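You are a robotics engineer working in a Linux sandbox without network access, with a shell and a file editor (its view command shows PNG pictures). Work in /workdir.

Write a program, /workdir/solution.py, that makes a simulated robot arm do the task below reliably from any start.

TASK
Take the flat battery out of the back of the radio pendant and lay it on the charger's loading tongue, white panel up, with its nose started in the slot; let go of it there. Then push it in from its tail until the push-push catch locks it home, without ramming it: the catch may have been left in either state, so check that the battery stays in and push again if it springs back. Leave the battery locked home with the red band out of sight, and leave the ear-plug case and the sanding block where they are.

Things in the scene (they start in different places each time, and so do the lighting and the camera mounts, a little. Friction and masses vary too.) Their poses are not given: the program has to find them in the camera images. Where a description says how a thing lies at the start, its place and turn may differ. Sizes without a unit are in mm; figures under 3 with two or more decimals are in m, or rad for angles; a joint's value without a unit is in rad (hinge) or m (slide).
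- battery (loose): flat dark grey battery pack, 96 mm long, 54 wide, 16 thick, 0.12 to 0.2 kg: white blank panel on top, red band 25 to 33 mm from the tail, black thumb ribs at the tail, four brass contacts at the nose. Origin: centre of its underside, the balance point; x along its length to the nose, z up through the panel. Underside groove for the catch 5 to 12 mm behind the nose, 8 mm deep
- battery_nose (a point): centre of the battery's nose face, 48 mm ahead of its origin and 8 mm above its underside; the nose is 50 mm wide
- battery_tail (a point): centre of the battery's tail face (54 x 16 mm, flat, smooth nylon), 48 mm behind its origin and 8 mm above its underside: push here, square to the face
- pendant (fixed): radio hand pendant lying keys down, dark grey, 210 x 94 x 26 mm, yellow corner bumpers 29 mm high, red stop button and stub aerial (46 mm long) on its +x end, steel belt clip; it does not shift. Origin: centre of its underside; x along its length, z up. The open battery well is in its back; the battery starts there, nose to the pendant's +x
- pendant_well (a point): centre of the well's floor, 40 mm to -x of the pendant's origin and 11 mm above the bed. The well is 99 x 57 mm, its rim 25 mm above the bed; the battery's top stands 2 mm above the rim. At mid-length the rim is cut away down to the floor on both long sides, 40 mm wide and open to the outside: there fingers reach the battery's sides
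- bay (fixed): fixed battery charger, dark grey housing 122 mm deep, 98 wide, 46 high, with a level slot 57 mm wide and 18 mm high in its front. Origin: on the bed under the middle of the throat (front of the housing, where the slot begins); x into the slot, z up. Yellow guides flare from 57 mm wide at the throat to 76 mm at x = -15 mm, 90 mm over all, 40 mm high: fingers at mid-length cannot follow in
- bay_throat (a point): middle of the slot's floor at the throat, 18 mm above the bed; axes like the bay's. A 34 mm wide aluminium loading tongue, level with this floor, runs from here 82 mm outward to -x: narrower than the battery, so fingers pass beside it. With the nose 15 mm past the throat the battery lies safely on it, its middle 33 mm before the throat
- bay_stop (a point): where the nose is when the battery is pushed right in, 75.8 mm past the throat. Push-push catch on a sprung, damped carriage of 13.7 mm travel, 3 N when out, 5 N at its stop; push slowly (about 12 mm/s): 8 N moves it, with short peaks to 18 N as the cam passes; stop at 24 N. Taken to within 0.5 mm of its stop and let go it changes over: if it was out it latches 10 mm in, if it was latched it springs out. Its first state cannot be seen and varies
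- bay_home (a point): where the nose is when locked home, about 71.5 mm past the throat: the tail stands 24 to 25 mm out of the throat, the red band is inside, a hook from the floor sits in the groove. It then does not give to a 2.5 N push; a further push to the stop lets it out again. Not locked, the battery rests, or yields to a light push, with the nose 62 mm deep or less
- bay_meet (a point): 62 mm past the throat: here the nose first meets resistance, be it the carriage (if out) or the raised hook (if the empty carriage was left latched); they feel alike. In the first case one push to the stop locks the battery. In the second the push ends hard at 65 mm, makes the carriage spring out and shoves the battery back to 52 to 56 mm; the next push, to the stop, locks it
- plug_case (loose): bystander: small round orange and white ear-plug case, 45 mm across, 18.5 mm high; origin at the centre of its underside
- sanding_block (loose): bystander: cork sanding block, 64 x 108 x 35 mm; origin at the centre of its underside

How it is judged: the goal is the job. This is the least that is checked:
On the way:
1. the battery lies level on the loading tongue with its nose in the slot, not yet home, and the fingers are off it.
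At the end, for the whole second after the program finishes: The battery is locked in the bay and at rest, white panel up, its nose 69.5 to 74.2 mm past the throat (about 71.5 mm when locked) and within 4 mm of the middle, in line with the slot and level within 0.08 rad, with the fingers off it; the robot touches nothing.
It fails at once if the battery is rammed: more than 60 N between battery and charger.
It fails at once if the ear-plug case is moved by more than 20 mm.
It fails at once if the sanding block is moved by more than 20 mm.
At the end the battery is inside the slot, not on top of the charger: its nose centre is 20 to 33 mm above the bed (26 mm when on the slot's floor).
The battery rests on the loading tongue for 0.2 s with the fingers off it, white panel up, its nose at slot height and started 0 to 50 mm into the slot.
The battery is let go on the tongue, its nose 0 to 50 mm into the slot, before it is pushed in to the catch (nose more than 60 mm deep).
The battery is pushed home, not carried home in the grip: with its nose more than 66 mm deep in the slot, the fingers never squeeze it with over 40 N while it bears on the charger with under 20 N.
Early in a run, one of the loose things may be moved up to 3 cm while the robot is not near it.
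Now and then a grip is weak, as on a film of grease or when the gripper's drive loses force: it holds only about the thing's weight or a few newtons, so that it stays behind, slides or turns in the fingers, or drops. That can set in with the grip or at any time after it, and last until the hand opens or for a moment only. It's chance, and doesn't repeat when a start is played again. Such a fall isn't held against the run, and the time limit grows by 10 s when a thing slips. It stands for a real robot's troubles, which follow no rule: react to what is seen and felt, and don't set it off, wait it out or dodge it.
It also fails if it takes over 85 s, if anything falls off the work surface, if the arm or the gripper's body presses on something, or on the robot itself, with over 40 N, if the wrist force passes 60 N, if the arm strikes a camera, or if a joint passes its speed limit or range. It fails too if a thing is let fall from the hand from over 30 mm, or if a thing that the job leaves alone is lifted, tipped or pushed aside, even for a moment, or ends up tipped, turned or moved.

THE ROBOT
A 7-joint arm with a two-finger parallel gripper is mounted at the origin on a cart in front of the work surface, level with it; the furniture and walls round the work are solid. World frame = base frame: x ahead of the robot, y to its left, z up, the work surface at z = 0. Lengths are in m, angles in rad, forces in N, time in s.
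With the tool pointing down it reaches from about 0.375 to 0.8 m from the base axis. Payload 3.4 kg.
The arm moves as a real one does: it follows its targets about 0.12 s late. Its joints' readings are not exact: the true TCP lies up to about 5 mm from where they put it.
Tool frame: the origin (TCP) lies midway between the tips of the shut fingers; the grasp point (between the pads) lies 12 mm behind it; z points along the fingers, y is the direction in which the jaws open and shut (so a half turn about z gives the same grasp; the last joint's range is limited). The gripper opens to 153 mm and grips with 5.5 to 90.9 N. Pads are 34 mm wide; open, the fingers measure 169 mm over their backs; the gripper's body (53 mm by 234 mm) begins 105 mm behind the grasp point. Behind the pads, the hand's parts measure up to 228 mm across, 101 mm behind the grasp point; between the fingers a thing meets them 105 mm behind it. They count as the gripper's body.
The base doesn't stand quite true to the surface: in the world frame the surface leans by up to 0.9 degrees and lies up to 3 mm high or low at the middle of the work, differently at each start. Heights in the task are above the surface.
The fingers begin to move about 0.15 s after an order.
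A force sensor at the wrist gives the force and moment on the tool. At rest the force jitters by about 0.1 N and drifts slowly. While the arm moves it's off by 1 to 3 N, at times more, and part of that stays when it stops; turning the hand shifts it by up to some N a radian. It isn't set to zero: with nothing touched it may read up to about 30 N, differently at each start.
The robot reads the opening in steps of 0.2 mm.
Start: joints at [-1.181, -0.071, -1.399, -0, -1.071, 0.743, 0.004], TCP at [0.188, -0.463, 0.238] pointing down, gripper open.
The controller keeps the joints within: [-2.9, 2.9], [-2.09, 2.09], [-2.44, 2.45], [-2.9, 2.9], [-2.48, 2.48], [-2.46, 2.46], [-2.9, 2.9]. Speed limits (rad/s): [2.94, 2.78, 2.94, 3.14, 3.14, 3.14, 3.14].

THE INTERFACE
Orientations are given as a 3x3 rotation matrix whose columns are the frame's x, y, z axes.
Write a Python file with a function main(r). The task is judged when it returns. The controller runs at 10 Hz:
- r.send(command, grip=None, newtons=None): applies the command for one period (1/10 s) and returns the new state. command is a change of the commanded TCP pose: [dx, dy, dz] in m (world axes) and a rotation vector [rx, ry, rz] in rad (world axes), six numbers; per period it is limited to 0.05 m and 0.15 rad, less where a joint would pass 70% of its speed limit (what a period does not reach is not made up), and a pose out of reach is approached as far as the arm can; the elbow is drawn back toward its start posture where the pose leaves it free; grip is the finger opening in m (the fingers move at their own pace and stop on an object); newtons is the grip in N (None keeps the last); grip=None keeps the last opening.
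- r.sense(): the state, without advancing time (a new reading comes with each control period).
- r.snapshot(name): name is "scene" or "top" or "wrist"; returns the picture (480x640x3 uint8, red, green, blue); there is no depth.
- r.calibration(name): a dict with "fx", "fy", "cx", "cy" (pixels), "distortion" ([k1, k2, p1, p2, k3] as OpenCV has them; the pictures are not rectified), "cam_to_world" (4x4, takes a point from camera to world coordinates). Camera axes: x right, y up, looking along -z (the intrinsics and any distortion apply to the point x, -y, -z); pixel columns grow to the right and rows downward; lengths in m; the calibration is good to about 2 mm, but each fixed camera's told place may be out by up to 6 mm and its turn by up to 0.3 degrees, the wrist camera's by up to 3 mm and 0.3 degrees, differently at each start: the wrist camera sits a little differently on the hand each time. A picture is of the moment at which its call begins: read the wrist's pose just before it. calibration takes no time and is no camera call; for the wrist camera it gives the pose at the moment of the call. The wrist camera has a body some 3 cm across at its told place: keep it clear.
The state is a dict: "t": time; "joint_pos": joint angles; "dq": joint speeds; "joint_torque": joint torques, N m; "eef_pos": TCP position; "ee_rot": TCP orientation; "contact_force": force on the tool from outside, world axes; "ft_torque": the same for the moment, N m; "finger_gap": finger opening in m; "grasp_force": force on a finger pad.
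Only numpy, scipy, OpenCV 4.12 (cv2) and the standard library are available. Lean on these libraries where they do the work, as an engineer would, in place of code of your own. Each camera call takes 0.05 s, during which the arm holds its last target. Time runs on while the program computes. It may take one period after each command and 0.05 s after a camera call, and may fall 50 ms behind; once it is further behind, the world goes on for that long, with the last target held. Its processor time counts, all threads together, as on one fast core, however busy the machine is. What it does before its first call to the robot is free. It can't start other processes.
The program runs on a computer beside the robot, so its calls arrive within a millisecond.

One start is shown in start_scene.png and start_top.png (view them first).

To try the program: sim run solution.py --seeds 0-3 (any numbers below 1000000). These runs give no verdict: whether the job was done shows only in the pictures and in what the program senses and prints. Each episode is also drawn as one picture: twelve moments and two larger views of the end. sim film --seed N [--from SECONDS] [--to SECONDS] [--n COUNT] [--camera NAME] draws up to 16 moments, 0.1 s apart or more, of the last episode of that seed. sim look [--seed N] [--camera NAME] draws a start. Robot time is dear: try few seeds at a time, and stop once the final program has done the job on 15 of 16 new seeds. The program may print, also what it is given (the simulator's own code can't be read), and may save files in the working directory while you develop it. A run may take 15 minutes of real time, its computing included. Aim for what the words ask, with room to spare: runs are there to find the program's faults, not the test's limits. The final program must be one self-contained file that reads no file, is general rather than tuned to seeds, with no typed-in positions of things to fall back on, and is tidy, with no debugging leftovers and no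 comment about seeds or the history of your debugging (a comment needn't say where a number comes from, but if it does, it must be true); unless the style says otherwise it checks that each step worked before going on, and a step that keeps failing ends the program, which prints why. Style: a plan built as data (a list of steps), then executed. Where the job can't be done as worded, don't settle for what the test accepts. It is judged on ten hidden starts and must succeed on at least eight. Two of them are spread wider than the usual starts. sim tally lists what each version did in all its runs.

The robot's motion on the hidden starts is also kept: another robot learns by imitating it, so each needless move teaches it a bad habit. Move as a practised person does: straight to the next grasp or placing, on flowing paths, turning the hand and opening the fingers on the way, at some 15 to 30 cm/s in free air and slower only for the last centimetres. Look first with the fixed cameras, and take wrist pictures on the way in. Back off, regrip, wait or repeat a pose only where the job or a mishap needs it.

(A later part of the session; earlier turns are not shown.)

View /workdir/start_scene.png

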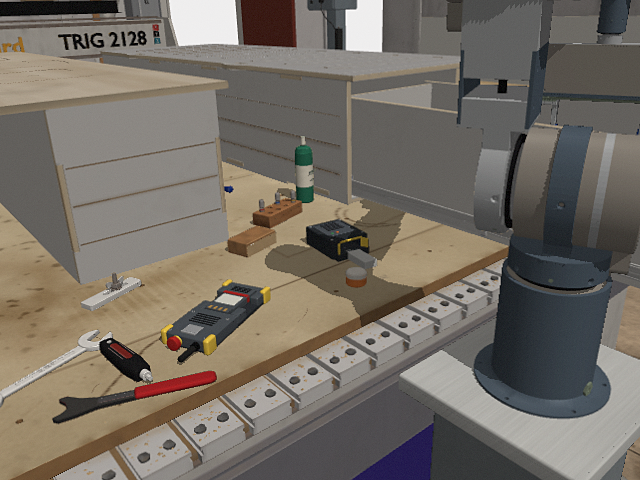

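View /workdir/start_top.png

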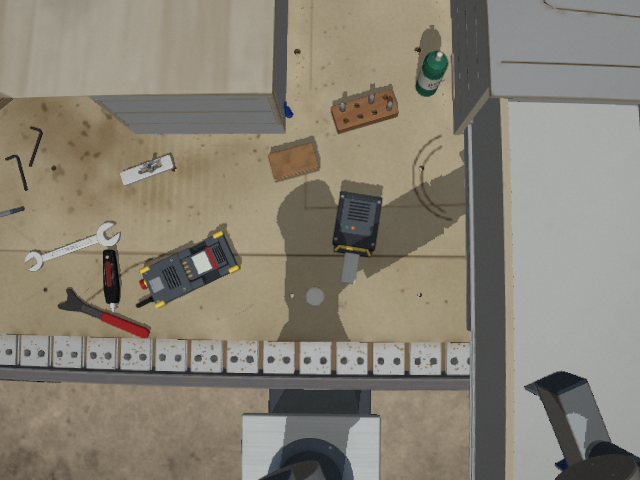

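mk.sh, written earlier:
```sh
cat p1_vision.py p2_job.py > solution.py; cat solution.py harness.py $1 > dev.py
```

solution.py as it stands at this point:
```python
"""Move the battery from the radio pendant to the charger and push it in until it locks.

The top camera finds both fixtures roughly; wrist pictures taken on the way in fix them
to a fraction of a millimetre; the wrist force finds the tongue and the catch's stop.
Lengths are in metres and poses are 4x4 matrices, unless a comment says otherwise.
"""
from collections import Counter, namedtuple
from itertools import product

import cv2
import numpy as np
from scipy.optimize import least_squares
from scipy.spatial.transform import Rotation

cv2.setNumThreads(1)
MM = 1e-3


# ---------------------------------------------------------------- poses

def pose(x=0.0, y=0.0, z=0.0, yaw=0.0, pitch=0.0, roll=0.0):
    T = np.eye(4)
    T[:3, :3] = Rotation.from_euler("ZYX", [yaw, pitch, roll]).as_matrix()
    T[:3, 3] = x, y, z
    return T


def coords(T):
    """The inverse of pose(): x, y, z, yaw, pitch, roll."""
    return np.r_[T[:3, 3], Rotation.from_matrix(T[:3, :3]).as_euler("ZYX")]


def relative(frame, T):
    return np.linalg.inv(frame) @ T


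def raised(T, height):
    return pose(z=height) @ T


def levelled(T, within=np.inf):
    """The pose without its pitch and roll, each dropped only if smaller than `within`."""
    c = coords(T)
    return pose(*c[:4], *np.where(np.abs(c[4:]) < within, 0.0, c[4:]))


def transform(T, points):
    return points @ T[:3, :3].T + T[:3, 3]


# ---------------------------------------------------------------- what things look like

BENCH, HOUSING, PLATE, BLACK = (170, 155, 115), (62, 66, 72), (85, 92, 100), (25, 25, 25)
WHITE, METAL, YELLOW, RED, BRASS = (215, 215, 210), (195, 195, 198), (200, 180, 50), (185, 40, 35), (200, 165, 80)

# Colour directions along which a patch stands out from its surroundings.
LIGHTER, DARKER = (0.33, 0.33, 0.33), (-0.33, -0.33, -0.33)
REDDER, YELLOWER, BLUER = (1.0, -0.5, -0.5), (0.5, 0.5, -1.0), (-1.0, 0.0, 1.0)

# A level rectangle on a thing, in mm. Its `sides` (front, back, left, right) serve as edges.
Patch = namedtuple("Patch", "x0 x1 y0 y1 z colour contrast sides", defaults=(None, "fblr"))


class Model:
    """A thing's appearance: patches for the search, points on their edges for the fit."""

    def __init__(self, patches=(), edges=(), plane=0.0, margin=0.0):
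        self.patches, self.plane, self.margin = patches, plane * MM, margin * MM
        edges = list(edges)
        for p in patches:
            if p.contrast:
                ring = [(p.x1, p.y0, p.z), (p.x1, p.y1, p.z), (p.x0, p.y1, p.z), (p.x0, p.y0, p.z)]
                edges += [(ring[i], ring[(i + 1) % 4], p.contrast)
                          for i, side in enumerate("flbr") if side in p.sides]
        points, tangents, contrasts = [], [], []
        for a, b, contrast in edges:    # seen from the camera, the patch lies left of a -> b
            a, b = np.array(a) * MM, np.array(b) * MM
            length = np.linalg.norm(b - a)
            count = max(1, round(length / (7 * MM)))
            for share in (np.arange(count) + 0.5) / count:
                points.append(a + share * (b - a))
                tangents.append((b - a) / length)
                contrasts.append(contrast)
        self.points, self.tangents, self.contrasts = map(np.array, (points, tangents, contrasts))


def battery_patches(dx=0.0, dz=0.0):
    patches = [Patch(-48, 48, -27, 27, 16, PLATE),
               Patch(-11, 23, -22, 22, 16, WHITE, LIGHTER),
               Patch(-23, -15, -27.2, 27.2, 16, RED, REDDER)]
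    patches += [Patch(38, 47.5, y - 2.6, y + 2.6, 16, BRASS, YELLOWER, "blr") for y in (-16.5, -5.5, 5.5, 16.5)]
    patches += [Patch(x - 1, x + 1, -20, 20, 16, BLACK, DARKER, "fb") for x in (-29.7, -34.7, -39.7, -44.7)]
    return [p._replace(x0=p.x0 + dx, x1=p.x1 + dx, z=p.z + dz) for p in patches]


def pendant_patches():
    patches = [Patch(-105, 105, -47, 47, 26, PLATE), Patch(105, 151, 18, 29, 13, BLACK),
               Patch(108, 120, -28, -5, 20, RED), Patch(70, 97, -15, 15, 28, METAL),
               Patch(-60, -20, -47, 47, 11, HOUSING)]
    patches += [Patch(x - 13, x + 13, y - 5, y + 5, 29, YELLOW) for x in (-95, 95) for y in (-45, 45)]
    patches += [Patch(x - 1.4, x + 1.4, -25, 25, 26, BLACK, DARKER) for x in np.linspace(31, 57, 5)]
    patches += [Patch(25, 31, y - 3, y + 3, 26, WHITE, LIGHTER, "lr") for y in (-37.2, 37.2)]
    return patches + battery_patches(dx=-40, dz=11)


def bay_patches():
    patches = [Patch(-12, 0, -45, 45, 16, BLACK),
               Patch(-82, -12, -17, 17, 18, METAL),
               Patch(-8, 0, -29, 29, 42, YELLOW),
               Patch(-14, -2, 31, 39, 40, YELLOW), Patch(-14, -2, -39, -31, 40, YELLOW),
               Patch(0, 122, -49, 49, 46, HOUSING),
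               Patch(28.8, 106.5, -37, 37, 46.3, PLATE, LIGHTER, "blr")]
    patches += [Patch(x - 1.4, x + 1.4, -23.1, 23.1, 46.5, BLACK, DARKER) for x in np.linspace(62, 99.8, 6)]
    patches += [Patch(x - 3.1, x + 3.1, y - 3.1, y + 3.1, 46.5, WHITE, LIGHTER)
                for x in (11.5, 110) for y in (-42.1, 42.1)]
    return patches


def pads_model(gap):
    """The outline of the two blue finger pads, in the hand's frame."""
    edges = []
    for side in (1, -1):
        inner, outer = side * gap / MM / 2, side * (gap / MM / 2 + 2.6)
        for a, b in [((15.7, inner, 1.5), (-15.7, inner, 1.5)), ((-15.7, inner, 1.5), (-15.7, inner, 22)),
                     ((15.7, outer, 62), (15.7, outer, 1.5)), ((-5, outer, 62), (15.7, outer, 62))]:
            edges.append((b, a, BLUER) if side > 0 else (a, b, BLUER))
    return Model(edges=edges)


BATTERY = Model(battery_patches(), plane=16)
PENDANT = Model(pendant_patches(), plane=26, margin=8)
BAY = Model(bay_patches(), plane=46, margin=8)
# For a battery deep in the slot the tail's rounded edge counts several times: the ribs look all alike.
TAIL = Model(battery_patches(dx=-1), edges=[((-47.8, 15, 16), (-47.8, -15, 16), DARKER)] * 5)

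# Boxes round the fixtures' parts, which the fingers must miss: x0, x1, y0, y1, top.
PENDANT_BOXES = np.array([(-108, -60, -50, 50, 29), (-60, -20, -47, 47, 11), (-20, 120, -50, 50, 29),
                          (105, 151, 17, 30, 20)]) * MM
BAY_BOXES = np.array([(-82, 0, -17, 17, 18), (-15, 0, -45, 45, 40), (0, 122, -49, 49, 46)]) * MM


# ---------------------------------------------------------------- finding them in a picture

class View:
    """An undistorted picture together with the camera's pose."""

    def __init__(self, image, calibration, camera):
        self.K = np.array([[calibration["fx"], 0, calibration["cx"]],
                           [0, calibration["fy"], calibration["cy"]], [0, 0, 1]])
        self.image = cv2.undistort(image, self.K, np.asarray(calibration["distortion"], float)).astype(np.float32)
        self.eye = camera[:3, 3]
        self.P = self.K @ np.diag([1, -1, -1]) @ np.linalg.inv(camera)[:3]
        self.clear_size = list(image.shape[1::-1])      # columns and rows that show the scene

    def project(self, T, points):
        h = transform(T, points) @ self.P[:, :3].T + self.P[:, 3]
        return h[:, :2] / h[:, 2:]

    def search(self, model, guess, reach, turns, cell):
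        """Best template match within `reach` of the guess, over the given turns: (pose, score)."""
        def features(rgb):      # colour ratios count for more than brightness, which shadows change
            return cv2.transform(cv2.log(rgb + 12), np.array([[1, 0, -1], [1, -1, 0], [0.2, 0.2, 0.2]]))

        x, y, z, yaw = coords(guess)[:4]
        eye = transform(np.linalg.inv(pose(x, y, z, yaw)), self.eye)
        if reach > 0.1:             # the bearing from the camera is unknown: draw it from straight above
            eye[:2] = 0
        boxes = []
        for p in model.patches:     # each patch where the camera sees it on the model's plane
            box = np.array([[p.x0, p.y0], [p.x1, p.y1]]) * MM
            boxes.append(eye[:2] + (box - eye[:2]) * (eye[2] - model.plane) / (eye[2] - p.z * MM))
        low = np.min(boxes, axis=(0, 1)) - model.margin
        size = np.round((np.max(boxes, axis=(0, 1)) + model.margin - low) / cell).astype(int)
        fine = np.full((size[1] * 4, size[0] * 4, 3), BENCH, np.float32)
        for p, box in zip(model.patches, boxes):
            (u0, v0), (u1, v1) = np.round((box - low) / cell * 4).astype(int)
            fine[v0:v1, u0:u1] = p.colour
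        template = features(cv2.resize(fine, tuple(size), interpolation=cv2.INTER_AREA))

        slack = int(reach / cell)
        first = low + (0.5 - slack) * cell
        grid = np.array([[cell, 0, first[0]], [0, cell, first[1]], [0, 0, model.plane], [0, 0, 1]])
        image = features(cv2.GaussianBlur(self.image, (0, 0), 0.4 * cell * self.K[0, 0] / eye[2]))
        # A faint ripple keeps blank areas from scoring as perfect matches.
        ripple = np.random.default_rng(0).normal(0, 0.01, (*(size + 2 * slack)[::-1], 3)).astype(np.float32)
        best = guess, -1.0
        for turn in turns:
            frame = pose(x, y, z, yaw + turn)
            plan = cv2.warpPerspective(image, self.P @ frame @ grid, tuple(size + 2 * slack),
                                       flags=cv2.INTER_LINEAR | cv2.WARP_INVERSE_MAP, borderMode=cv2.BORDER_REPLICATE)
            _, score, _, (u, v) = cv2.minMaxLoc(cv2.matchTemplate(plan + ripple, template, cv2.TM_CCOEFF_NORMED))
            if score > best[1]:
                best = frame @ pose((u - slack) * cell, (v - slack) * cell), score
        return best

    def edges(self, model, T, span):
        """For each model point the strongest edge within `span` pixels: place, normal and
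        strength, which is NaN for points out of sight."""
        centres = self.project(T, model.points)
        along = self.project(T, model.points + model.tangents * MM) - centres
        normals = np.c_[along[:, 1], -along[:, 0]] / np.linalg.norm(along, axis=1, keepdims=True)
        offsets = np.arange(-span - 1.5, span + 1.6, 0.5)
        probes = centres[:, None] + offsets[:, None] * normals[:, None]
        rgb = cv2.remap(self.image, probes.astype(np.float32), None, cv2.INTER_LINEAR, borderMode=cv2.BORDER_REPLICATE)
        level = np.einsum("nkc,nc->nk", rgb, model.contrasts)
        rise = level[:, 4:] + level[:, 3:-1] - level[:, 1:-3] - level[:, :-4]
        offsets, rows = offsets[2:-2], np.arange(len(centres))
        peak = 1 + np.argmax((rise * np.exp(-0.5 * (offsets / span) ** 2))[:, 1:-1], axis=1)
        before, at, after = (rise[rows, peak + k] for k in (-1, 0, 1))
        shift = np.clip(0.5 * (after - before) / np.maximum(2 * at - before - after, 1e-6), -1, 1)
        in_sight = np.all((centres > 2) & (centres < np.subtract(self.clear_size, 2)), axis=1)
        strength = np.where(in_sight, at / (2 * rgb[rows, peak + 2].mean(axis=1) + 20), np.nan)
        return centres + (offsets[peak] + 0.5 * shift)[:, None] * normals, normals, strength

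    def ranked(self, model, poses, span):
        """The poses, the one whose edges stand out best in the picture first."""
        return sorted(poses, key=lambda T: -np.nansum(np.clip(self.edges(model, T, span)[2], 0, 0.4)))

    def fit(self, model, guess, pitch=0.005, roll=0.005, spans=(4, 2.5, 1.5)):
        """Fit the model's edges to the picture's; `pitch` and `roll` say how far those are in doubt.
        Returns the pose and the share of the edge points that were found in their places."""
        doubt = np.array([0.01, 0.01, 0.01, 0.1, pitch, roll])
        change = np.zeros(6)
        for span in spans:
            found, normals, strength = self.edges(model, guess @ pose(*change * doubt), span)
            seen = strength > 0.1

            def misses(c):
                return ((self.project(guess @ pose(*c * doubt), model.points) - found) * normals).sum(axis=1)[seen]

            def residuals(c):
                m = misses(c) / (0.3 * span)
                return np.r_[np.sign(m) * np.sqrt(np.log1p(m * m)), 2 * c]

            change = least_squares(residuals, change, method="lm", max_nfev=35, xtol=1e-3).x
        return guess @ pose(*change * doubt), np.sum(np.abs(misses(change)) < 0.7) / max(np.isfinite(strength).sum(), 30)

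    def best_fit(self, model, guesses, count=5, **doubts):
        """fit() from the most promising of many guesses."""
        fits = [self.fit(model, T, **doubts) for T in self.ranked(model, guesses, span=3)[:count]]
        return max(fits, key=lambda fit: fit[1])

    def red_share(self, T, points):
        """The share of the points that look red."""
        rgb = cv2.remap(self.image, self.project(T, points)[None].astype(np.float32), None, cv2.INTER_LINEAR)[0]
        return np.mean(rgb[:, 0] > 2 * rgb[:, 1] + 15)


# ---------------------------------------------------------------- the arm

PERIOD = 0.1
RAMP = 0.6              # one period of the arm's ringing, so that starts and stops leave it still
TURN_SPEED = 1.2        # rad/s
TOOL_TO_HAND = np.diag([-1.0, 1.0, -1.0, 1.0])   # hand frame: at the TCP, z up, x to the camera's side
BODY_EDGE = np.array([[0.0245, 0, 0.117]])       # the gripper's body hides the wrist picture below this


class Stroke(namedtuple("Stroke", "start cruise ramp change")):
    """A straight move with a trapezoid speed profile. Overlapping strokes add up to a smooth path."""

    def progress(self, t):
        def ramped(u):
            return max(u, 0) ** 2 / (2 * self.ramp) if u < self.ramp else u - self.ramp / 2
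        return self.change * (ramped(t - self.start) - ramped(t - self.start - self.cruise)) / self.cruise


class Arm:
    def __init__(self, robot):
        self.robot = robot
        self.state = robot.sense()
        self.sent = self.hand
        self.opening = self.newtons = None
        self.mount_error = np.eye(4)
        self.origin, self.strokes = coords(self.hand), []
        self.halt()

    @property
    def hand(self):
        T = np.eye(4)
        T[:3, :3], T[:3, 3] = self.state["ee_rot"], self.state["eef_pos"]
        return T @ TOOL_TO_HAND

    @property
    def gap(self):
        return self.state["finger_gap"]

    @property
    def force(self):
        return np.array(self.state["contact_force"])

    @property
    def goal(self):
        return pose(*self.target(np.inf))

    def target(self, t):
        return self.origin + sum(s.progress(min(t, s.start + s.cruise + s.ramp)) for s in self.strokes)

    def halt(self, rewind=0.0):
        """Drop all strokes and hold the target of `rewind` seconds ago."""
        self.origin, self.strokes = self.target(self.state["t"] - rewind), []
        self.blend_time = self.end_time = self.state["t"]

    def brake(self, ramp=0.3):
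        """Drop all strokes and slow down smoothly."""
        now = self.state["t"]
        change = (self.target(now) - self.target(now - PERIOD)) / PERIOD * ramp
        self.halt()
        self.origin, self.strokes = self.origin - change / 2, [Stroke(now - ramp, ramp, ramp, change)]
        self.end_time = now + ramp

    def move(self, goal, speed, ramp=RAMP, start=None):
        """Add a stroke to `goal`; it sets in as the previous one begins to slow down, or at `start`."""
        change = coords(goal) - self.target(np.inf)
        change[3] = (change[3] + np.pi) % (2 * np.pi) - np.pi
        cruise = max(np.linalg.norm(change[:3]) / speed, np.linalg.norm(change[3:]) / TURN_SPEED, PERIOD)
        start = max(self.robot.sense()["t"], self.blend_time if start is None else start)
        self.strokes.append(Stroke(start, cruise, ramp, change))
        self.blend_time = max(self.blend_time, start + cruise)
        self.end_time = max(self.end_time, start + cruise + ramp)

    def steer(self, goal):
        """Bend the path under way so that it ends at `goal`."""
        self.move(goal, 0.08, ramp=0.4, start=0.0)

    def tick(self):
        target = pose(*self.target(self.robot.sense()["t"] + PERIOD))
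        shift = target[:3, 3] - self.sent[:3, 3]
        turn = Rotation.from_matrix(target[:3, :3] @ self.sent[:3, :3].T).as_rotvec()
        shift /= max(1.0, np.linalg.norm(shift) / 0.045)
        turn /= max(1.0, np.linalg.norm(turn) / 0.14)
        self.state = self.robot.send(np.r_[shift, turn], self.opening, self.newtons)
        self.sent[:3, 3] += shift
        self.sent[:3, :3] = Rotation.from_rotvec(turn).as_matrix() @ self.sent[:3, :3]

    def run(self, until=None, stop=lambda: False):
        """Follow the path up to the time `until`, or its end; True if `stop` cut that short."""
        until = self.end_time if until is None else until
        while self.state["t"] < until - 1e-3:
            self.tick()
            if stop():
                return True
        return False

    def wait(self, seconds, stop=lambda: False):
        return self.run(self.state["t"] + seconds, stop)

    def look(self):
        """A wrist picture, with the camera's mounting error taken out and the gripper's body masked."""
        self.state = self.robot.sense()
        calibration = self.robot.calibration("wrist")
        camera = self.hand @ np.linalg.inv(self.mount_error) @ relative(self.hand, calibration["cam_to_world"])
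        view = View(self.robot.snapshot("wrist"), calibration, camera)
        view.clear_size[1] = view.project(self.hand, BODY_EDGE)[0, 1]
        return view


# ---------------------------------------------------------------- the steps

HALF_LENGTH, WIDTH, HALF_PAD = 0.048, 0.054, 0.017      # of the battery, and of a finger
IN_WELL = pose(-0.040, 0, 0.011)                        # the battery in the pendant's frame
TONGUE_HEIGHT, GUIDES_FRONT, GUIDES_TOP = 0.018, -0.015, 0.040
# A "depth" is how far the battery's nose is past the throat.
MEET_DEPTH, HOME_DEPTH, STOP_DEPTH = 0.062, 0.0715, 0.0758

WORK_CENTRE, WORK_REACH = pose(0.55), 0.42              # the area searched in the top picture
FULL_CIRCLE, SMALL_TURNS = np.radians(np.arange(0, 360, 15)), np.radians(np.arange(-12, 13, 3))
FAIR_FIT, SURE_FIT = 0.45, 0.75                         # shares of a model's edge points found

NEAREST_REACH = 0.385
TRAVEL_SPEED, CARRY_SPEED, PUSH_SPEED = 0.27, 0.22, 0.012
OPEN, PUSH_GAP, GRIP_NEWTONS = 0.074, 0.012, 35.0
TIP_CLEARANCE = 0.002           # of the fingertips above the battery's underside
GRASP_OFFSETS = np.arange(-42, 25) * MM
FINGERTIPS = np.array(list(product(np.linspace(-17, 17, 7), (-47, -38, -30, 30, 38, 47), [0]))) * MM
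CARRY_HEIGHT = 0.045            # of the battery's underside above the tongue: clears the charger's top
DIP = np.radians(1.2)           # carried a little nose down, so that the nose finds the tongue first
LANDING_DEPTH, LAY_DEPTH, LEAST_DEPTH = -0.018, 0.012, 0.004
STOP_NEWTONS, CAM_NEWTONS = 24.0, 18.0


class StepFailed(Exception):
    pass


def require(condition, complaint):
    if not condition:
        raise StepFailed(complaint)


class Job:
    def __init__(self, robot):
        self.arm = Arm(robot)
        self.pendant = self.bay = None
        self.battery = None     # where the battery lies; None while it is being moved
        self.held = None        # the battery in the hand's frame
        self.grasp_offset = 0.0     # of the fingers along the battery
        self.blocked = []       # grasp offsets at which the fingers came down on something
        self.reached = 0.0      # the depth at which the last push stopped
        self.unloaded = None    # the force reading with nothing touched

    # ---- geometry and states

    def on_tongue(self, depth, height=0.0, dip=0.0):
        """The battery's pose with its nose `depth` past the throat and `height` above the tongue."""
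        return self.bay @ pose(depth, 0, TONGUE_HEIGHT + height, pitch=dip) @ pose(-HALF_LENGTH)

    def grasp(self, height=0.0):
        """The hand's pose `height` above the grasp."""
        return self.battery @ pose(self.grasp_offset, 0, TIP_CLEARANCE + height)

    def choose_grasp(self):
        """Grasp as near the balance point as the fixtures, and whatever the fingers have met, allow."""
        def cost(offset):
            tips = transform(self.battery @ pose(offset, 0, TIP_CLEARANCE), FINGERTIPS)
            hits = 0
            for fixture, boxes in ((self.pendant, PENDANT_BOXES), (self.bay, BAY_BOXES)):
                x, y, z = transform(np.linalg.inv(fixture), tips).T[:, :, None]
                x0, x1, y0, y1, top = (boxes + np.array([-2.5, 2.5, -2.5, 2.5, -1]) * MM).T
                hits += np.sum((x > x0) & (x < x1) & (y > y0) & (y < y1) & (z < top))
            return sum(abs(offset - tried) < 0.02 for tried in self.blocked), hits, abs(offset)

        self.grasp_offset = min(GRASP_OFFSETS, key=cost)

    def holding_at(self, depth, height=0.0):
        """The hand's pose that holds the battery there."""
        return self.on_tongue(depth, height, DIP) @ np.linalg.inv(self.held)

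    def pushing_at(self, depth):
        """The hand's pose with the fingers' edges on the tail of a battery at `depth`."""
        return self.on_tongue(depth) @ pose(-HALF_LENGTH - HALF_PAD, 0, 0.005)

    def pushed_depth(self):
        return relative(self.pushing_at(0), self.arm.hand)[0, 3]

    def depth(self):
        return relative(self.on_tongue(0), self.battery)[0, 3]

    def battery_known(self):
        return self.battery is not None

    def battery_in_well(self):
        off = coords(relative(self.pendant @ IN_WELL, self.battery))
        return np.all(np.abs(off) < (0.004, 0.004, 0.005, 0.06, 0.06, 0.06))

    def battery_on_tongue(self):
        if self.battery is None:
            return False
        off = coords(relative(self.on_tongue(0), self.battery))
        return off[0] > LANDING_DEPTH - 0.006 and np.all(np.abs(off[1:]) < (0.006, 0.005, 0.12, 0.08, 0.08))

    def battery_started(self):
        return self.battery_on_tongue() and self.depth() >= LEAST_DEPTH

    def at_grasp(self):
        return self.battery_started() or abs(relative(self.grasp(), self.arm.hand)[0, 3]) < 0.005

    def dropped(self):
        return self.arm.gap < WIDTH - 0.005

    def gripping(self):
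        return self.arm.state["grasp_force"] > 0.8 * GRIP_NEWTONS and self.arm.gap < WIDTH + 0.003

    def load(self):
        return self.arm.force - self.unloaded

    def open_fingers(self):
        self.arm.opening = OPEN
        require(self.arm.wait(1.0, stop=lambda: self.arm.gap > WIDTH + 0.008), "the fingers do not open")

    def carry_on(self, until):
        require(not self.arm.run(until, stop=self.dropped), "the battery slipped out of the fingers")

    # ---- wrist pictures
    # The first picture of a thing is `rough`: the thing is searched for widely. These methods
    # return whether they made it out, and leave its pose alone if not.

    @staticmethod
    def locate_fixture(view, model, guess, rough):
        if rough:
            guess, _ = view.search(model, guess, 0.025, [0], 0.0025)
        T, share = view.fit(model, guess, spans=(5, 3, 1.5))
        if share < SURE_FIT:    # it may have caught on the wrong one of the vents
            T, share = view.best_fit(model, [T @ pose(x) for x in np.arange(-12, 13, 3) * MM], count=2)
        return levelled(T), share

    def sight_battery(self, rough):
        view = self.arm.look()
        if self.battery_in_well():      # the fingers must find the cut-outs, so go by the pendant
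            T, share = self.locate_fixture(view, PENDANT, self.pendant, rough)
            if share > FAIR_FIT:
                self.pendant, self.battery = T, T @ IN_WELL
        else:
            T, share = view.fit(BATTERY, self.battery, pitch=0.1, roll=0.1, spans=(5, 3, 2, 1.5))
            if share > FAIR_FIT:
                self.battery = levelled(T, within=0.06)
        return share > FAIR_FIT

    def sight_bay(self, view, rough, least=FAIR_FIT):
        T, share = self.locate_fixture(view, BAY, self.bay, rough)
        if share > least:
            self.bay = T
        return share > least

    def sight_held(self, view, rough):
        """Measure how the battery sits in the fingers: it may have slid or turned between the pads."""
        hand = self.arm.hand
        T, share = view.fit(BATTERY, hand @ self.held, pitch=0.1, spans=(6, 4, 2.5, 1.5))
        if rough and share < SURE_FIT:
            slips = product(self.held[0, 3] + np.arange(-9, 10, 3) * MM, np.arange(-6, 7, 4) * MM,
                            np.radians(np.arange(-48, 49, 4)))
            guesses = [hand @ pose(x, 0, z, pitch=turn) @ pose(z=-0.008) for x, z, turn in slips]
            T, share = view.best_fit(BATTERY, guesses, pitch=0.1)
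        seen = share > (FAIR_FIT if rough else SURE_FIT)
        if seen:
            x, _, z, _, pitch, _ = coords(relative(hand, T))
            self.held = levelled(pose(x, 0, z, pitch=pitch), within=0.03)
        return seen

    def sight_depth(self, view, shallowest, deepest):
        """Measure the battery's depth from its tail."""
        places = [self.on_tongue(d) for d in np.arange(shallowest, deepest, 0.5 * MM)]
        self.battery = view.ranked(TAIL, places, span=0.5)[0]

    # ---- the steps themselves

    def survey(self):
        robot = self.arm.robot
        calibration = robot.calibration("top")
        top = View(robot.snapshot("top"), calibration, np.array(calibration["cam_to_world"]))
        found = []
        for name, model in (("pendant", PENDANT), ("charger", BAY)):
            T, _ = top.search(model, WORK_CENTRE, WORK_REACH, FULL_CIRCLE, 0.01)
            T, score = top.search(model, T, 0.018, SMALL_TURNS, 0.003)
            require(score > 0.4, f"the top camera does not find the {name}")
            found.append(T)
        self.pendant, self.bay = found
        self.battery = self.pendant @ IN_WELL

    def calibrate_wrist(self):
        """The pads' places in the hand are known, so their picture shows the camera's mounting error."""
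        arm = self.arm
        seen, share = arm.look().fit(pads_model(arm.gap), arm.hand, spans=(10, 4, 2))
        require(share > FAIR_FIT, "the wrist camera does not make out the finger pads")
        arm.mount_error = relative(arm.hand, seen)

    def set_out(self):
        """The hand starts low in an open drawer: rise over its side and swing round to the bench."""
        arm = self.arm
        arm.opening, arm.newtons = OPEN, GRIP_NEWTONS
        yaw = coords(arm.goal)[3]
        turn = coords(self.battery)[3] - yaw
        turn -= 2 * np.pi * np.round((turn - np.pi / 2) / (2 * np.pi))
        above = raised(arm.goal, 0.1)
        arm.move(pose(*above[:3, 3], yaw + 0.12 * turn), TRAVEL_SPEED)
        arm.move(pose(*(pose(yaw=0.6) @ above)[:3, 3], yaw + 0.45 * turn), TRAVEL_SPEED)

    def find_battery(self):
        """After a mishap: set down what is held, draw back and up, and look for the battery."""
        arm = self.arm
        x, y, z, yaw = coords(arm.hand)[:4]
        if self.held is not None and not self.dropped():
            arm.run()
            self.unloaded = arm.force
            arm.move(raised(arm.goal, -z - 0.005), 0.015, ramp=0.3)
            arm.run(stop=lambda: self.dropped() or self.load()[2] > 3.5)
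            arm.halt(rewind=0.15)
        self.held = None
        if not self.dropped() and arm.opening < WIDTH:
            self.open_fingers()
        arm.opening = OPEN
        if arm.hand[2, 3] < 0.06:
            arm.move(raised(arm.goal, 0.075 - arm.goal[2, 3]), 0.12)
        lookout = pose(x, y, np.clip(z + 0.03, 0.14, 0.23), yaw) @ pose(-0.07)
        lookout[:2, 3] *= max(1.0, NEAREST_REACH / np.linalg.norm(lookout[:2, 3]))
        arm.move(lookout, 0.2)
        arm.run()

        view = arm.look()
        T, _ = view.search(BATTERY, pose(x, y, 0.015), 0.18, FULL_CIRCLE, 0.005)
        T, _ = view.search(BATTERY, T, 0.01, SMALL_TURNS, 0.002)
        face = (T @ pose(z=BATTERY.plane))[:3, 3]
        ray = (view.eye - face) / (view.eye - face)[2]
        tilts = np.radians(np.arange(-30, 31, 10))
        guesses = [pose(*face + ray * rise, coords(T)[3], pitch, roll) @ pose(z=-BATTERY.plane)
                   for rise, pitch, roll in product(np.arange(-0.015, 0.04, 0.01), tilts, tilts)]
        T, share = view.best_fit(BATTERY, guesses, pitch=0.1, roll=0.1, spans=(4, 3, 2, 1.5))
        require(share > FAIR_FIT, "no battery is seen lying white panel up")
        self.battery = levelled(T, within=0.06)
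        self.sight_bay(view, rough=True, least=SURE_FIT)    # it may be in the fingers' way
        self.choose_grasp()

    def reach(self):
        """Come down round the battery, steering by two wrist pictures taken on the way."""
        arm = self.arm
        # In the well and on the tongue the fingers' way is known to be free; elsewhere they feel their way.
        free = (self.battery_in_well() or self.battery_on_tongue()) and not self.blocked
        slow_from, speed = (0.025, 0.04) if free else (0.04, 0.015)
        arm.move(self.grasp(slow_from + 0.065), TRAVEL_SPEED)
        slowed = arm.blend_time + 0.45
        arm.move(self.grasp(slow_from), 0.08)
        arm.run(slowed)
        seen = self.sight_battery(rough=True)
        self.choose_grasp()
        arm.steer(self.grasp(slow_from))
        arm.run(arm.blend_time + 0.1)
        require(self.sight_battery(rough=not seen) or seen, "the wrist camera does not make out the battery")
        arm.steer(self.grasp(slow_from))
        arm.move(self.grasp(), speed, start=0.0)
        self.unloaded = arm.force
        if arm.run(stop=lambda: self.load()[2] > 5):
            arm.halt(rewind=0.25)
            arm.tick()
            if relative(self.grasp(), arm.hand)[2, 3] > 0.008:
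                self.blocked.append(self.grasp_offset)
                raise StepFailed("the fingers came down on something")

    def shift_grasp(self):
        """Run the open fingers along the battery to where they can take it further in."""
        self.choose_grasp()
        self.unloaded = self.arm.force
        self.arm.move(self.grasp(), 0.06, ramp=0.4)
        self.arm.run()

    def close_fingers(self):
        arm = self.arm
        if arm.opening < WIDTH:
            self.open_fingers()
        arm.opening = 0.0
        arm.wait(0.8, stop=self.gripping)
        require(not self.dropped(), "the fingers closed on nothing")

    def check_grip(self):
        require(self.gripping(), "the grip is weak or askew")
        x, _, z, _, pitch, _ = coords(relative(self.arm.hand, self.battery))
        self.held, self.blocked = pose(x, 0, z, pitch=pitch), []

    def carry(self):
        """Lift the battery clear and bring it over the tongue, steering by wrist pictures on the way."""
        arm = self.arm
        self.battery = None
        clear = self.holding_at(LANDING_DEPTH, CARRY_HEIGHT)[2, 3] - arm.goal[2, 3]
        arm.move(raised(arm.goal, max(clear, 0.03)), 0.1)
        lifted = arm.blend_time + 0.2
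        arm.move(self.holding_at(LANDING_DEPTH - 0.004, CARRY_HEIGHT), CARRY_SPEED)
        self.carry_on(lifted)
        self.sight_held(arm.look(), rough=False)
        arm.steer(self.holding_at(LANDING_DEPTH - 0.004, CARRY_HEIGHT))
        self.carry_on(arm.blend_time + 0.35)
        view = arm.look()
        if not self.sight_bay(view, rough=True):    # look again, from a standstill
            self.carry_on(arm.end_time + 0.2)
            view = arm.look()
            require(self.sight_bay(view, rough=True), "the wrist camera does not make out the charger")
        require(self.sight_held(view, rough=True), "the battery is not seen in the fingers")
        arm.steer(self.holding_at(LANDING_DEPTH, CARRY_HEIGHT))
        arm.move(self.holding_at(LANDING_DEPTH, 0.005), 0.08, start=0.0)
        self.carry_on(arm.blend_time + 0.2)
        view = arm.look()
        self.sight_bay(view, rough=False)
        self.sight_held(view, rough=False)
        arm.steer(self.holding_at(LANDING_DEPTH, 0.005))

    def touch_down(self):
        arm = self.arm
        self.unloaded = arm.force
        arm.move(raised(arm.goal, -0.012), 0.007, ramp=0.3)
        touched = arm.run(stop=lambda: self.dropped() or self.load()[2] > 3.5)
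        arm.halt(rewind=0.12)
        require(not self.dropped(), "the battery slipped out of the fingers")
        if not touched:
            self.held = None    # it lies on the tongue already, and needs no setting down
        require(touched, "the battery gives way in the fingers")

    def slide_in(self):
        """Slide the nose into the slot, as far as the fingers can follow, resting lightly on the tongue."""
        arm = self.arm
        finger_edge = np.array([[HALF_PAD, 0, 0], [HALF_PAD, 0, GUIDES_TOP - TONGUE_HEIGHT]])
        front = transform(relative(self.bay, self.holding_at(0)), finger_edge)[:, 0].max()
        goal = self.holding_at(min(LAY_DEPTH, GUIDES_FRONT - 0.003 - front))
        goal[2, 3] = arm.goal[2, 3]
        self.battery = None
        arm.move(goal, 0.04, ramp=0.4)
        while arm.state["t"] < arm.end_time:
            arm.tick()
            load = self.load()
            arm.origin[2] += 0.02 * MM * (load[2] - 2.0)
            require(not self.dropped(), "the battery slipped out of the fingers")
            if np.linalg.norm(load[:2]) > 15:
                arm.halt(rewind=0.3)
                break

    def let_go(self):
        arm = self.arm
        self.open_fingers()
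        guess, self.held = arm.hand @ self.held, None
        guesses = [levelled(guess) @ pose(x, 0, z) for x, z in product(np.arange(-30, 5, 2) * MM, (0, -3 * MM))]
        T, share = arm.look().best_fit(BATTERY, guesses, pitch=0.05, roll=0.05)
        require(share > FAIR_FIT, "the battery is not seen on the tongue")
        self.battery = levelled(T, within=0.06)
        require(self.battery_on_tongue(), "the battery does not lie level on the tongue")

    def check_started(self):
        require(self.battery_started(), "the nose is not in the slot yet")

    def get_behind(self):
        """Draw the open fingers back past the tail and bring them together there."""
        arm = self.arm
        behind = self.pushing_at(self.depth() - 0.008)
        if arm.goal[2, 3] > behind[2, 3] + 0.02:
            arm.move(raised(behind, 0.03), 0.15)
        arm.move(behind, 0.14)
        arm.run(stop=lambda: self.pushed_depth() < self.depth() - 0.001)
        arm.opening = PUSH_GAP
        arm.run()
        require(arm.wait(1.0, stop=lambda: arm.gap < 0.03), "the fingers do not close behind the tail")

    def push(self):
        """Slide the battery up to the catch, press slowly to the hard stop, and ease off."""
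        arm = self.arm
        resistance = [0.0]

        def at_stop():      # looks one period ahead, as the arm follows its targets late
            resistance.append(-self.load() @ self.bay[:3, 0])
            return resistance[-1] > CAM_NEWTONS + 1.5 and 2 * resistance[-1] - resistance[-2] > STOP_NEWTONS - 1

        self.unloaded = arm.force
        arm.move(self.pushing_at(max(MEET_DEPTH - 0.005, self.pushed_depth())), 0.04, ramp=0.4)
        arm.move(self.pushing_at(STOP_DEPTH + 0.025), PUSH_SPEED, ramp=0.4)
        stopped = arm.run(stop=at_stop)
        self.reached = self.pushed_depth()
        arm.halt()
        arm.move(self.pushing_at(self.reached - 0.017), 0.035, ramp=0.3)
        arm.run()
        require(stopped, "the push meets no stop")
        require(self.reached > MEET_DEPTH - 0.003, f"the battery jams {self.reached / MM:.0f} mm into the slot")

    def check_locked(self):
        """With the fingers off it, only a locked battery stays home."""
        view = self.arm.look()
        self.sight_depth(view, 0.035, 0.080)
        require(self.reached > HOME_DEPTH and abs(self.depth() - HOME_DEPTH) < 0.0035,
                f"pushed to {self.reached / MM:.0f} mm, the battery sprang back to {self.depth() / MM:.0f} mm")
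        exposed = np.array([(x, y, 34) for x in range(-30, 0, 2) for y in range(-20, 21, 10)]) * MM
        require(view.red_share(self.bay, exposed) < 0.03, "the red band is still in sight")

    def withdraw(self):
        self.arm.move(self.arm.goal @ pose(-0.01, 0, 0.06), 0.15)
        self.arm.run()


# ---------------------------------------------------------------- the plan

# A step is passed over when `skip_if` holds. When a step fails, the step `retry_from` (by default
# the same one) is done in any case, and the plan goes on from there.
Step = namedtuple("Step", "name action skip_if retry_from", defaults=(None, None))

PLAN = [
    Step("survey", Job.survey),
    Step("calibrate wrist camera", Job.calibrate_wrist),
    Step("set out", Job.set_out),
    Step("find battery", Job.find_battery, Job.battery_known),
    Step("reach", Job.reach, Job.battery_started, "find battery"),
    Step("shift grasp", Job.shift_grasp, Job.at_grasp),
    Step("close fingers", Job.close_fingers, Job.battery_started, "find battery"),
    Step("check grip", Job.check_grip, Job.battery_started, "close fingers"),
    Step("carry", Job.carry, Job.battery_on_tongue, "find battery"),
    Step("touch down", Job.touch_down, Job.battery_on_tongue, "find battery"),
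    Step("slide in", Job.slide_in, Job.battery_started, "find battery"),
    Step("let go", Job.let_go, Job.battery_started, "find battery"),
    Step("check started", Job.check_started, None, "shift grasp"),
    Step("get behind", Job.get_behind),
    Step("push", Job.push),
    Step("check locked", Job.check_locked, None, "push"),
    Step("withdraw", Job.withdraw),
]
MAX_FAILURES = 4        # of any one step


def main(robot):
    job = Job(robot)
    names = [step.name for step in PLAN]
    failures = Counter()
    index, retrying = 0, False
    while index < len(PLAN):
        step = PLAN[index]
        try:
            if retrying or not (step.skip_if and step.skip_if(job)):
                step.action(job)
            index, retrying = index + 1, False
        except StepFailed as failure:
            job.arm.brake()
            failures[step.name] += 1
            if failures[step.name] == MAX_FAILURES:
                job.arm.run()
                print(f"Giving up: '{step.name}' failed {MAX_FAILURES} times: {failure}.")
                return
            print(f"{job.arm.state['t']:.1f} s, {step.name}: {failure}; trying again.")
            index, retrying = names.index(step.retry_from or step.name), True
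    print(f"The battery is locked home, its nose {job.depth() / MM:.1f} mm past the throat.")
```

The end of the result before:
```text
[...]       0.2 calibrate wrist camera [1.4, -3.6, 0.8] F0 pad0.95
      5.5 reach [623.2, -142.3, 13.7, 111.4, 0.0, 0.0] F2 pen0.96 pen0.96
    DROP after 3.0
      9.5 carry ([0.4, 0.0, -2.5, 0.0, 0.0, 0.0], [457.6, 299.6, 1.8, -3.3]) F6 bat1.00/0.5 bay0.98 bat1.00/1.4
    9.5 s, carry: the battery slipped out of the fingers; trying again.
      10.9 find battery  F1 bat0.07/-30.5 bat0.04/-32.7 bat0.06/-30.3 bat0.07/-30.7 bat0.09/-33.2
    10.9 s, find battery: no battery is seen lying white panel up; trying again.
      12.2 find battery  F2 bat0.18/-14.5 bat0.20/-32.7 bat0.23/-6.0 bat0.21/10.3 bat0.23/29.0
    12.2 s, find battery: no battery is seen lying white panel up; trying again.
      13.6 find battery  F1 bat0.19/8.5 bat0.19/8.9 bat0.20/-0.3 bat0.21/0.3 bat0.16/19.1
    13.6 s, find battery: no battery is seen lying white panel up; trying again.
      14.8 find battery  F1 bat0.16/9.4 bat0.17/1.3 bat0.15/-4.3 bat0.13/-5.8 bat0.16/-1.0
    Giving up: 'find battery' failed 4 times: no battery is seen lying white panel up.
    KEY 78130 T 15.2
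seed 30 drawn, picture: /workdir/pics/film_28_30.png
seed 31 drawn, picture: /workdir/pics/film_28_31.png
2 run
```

```bash
cd /workdir; python3 - <<'E'
import pickle,cv2,numpy as np
def g(k,i):
    log,p=pickle.load(open('d/run_%s.pkl'%k,'rb'));return p[i][3][:380,:,::-1]
cv2.imwrite('m.png',np.vstack([np.hstack([g(k,-5),g(k,-4),g(k,-1)]) for k in (62162,88894,78130)]))
E
```

View /workdir/m.png

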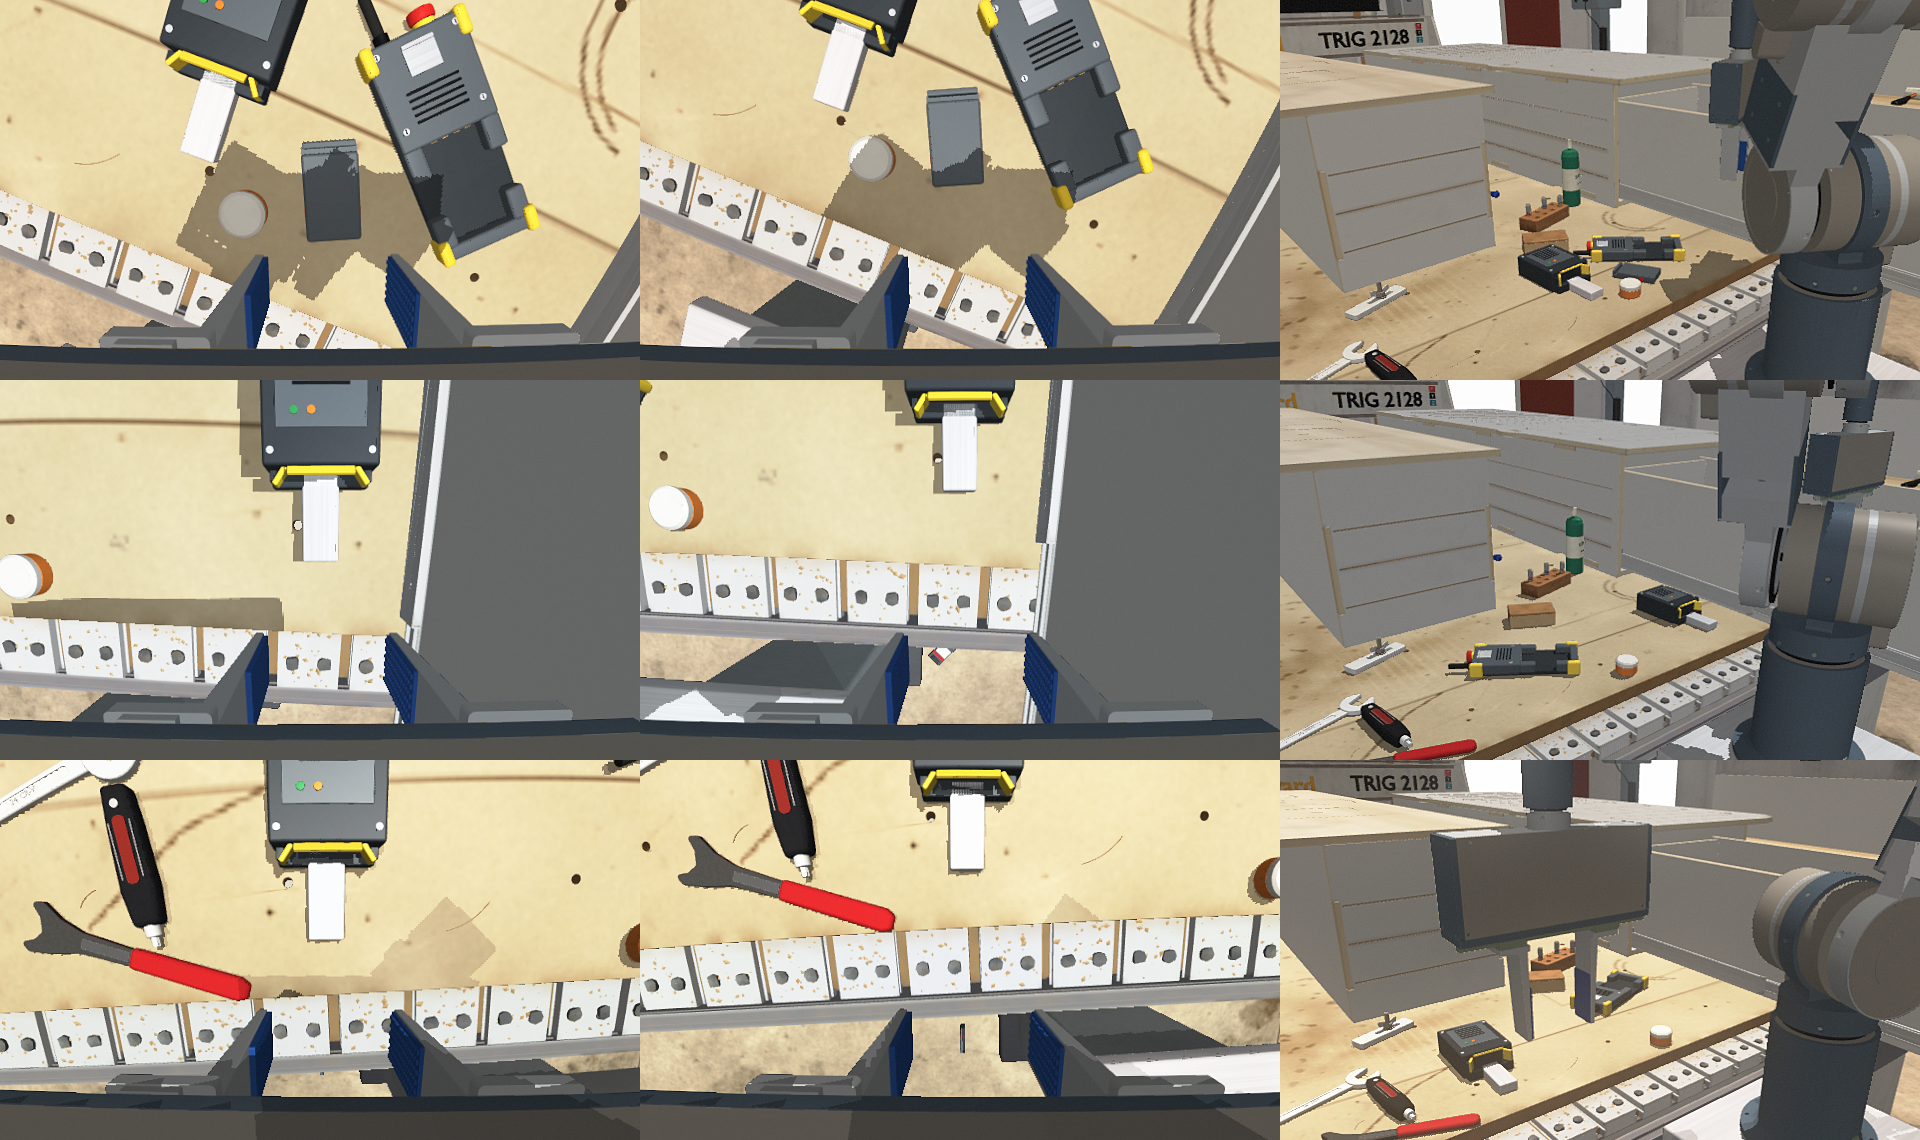

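```bash
cd /workdir; sed -i 's/LEAST_DEPTH = -0.018,/LEAST_DEPTH = -0.014,/; s/LANDING_DEPTH - 0.004/LANDING_DEPTH/g; s/LANDING_DEPTH - 0.006/LANDING_DEPTH - 0.01/' p2_job.py; sh mk.sh; sim run dev.py --seeds 32-41 | grep -v -e drawn -e calibrate -e survey -e printed
```

```text
seed 32: ran (25.11 s, 1.46 s of it while the program computed)
  peaks (forces smoothed over 0.04 s; joint_speed as a share of its limit): {'wrist_N': 25.79, 'joint_speed': 0.46}
      6.8 reach [650.5, -132.4, 14.2, 115.3, 0.0, 0.0] F3 pen0.97 pen0.99
      10.8 carry ([-0.0, 0.0, -2.5, 0.0, 0.0, 0.0], [507.5, 249.3, 0.5, -6.6]) F4 bat1.00/1.3 bay0.94 bat1.00/2.4 bay1.00 bat1.00/2.4
      11.8 touch down [0.3, -0.3, 1.3] F6 
      12.9 slide in  F5 
      13.2 let go [12.2, -0.3, 1.4, -0.2, 0.0, 0.0] F2 bat0.81/1.0 bat0.81/1.1 bat0.81/1.0 bat0.81/1.1 bat0.81/1.0
      18.8 push reached 67.0 F25 
    18.8 s, check locked: pushed to 66 mm, the battery sprang back to 54 mm; trying again.
      22.6 push reached 76.8 F26 
    The battery is locked home, its nose 71.5 mm past the throat.
    KEY 18540 T 23.8
seed 33: ran (24.42 s, 0.88 s of it while the program computed)
  peaks (forces smoothed over 0.04 s; joint_speed as a share of its limit): {'wrist_N': 25.57, 'joint_speed': 0.37}
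      6.0 reach [523.5, -260.4, 12.6, 86.1, 0.0, 0.0] F3 pen0.99 pen0.98
      10.2 carry ([-0.4, 0.0, -3.2, 0.0, 0.0, 0.0], [609.2, 220.9, -3.4, -8.9]) F5 bat1.00/0.6 bay1.00 bat1.00/1.5 bay1.00 bat1.00/1.8
      11.1 touch down [0.2, -0.3, 2.0] F6 
      12.2 slide in  F8 
      12.5 let go [11.9, -0.2, 2.7, -0.7, 0.0, 0.0] F2 bat0.78/1.6 bat0.78/1.7 bat0.78/1.7 bat0.78/1.7 bat0.78/1.7
      18.1 push reached 66.7 F25 
    18.1 s, check locked: pushed to 66 mm, the battery sprang back to 54 mm; trying again.
      21.9 push reached 76.4 F26 
    The battery is locked home, its nose 71.5 mm past the throat.
    KEY 40430 T 23.1
seed 34: ran (24.22 s, 0.27 s of it while the program computed)
  peaks (forces smoothed over 0.04 s; joint_speed as a share of its limit): {'wrist_N': 25.9, 'joint_speed': 0.23}
      6.1 reach [580.3, 160.1, 9.9, 98.1, 0.0, 0.0] F3 pen0.98 pen0.97
      9.6 carry ([0.4, 0.0, -2.1, 0.0, 0.0, 0.0], [534.9, -138.6, -3.0, 4.8]) F5 bat1.00/0.6 bay1.00 bat0.97/1.8 bay1.00 bat0.94/2.0
      10.7 touch down [0.6, -0.6, 1.0] F8 
      11.8 slide in  F7 
      12.1 let go [12.0, -0.2, 1.7, 0.3, 0.0, 0.0] F3 bat0.83/1.2 bat0.83/1.2 bat0.83/1.3 bat0.83/1.2 bat0.83/1.2
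      17.8 push reached 67.1 F25 
    17.8 s, check locked: pushed to 65 mm, the battery sprang back to 54 mm; trying again.
      21.7 push reached 76.6 F26 
    The battery is locked home, its nose 71.5 mm past the throat.
    KEY 25194 T 22.9
seed 35: ran (21.66 s, 0.96 s of it while the program computed)
  peaks (forces smoothed over 0.04 s; joint_speed as a share of its limit): {'wrist_N': 24.67, 'joint_speed': 0.34}
      6.1 reach [635.9, -256.3, 11.2, 90.3, 0.0, 0.0] F3 pen0.99 pen0.96
      10.2 carry ([0.3, 0.0, -2.2, 0.0, 0.0, 0.0], [575.7, 222.0, 2.3, 14.8]) F3 bat1.00/0.4 bay0.99 bat0.98/1.6 bay1.00 bat0.98/1.5
      11.3 touch down [0.3, -0.1, 0.8] F6 
      12.4 slide in  F5 
      12.7 let go [11.9, -0.2, 1.5, 0.4, 0.0, 0.0] F2 bat0.80/0.9 bat0.80/0.9 bat0.80/0.9 bat0.80/0.9 bat0.80/0.9
      19.2 push reached 76.5 F25 
    The battery is locked home, its nose 71.5 mm past the throat.
    KEY 52891 T 20.3
seed 36: ran (24.22 s, 0.17 s of it while the program computed)
  peaks (forces smoothed over 0.04 s; joint_speed as a share of its limit): {'wrist_N': 25.27, 'joint_speed': 0.2}
      6.0 reach [509.0, 171.6, 14.7, 91.2, 0.0, 0.0] F3 pen0.99 pen0.98
      9.7 carry ([-0.6, 0.0, -4.1, 0.0, 0.0, 0.0], [532.0, -208.6, 2.1, -3.7]) F3 bat1.00/0.4 bay1.00 bat1.00/1.6 bay1.00 bat1.00/1.8
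      10.8 touch down [0.6, -0.6, 0.9] F7 
      11.9 slide in  F8 
      12.2 let go [12.0, -0.1, 1.9, 0.1, 0.0, 0.0] F1 bat0.81/1.4 bat0.81/1.5 bat0.81/1.4 bat0.81/1.5 bat0.81/1.5
      17.9 push reached 67.0 F25 
    17.9 s, check locked: pushed to 65 mm, the battery sprang back to 54 mm; trying again.
      21.7 push reached 76.2 F24 
    The battery is locked home, its nose 71.5 mm past the throat.
    KEY 14100 T 22.9
seed 37: ran (24.05 s, 0.5 s of it while the program computed)
  peaks (forces smoothed over 0.04 s; joint_speed as a share of its limit): {'wrist_N': 25.64, 'joint_speed': 0.35}
      5.2 reach [452.0, -250.7, 15.4, 49.0, 0.0, 0.0] F3 pen0.98 pen0.99
      9.4 carry ([-0.9, 0.0, -4.3, 0.0, 0.0, 0.0], [560.5, 242.8, -5.1, 6.6]) F4 bat1.00/1.2 bay1.00 bat0.97/2.2 bay1.00 bat0.97/2.1
      10.5 touch down [0.1, -0.3, 1.2] F5 
      11.6 slide in  F7 
      11.9 let go [11.6, -0.3, 1.2, -0.3, 0.0, 0.0] F1 bat0.78/0.9 bat0.78/0.9 bat0.78/0.9 bat0.77/0.9 bat0.78/0.9
      17.6 push reached 67.0 F24 
    17.6 s, check locked: pushed to 65 mm, the battery sprang back to 54 mm; trying again.
      21.6 push reached 76.5 F26 
    The battery is locked home, its nose 71.5 mm past the throat.
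    KEY 48028 T 22.7
seed 38: ran (25.27 s, 0.62 s of it while the program computed)
  peaks (forces smoothed over 0.04 s; joint_speed as a share of its limit): {'wrist_N': 24.54, 'joint_speed': 0.19}
      6.6 reach [484.9, 242.0, 7.9, 71.6, 0.0, 0.0] F3 pen0.97 pen0.96
      10.5 carry ([0.3, 0.0, -2.3, 0.0, 0.0, 0.0], [574.2, -180.2, 2.7, -14.2]) F3 bat1.00/1.1 bay1.00 bat1.00/2.2 bay1.00 bat1.00/2.2
      11.8 touch down [0.5, -0.4, 0.1] F8 
      12.9 slide in  F5 
      13.2 let go [12.4, -0.4, -0.4, -0.1, 0.0, 0.0] F4 bat0.84/0.2 bat0.84/0.3 bat0.83/0.2 bat0.83/0.2 bat0.83/0.1
      18.8 push reached 67.4 F24 
    18.8 s, check locked: pushed to 66 mm, the battery sprang back to 55 mm; trying again.
      22.8 push reached 77.0 F25 
    The battery is locked home, its nose 71.5 mm past the throat.
    KEY 79242 T 23.9
seed 39: ran (20.94 s, 1.34 s of it while the program computed)
  peaks (forces smoothed over 0.04 s; joint_speed as a share of its limit): {'wrist_N': 22.79, 'joint_speed': 0.41}
      6.2 reach [497.0, -132.8, 12.0, 58.7, 0.0, 0.0] F2 pen1.00 pen0.96
      9.5 carry ([-0.3, 0.0, -2.7, 0.0, 0.0, 0.0], [619.6, 142.3, 4.3, -7.3]) F5 bat1.00/-0.5 bay0.98 bat1.00/0.6 bay1.00 bat1.00/0.6
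      10.7 touch down [0.1, 0.1, 0.1] F4 
      11.8 slide in  F4 
      12.1 let go [11.7, 0.2, 0.5, 0.0, 0.0, 0.0] F2 bat0.78/0.5 bat0.78/0.5 bat0.78/0.6 bat0.78/0.5 bat0.78/0.5
      18.4 push reached 76.4 F23 
    The battery is locked home, its nose 71.5 mm past the throat.
    KEY 21231 T 19.6
seed 40: ran (22.82 s, 0.28 s of it while the program computed)
  peaks (forces smoothed over 0.04 s; joint_speed as a share of its limit): {'wrist_N': 24.0, 'joint_speed': 0.38}
      5.2 reach [527.7, -236.3, 14.8, 63.6, 0.0, 0.0] F2 pen0.99 pen0.97
      9.0 carry ([-0.1, 0.0, -2.2, 0.0, 0.0, 0.0], [506.9, 150.9, -1.4, -15.5]) F4 bat0.97/1.3 bay0.99 bat1.00/2.1 bay0.95 bat1.00/2.2
      9.8 touch down [0.8, 0.1, 3.3] F11 
      10.9 slide in  F8 
      11.2 let go [12.1, -0.2, 3.9, -0.0, 0.0, 0.0] F3 bat0.81/1.6 bat0.81/1.6 bat0.81/1.6 bat0.81/1.6 bat0.81/1.6
      16.7 push reached 66.6 F24 
    16.7 s, check locked: pushed to 66 mm, the battery sprang back to 54 mm; trying again.
      20.3 push reached 77.3 F25 
    The battery is locked home, its nose 71.0 mm past the throat.
    KEY 38830 T 21.5
seed 41: ran (20.47 s, 0.28 s of it while the program computed)
  peaks (forces smoothed over 0.04 s; joint_speed as a share of its limit): {'wrist_N': 23.31, 'joint_speed': 0.3}
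      5.9 reach [596.3, 96.2, 12.8, 99.6, 0.0, 0.0] F3 pen0.98 pen0.97
      9.1 carry ([0.1, 0.0, -3.0, 0.0, 2.0, 0.0], [548.1, -71.0, 2.1, 10.9]) F4 bat0.98/1.8 bay0.84 bat0.98/1.1 bay0.80 bat0.98/1.2
      10.2 touch down [0.1, -0.5, 0.5] F8 
      11.3 slide in  F9 
      11.6 let go [12.2, -0.3, 1.9, -0.1, 0.0, 0.0] F0 bat0.81/1.1 bat0.81/1.1 bat0.81/1.1 bat0.81/1.1 bat0.81/1.1
      18.0 push reached 76.2 F24 
    The battery is locked home, its nose 71.5 mm past the throat.
    KEY 27407 T 19.1
10 run
```

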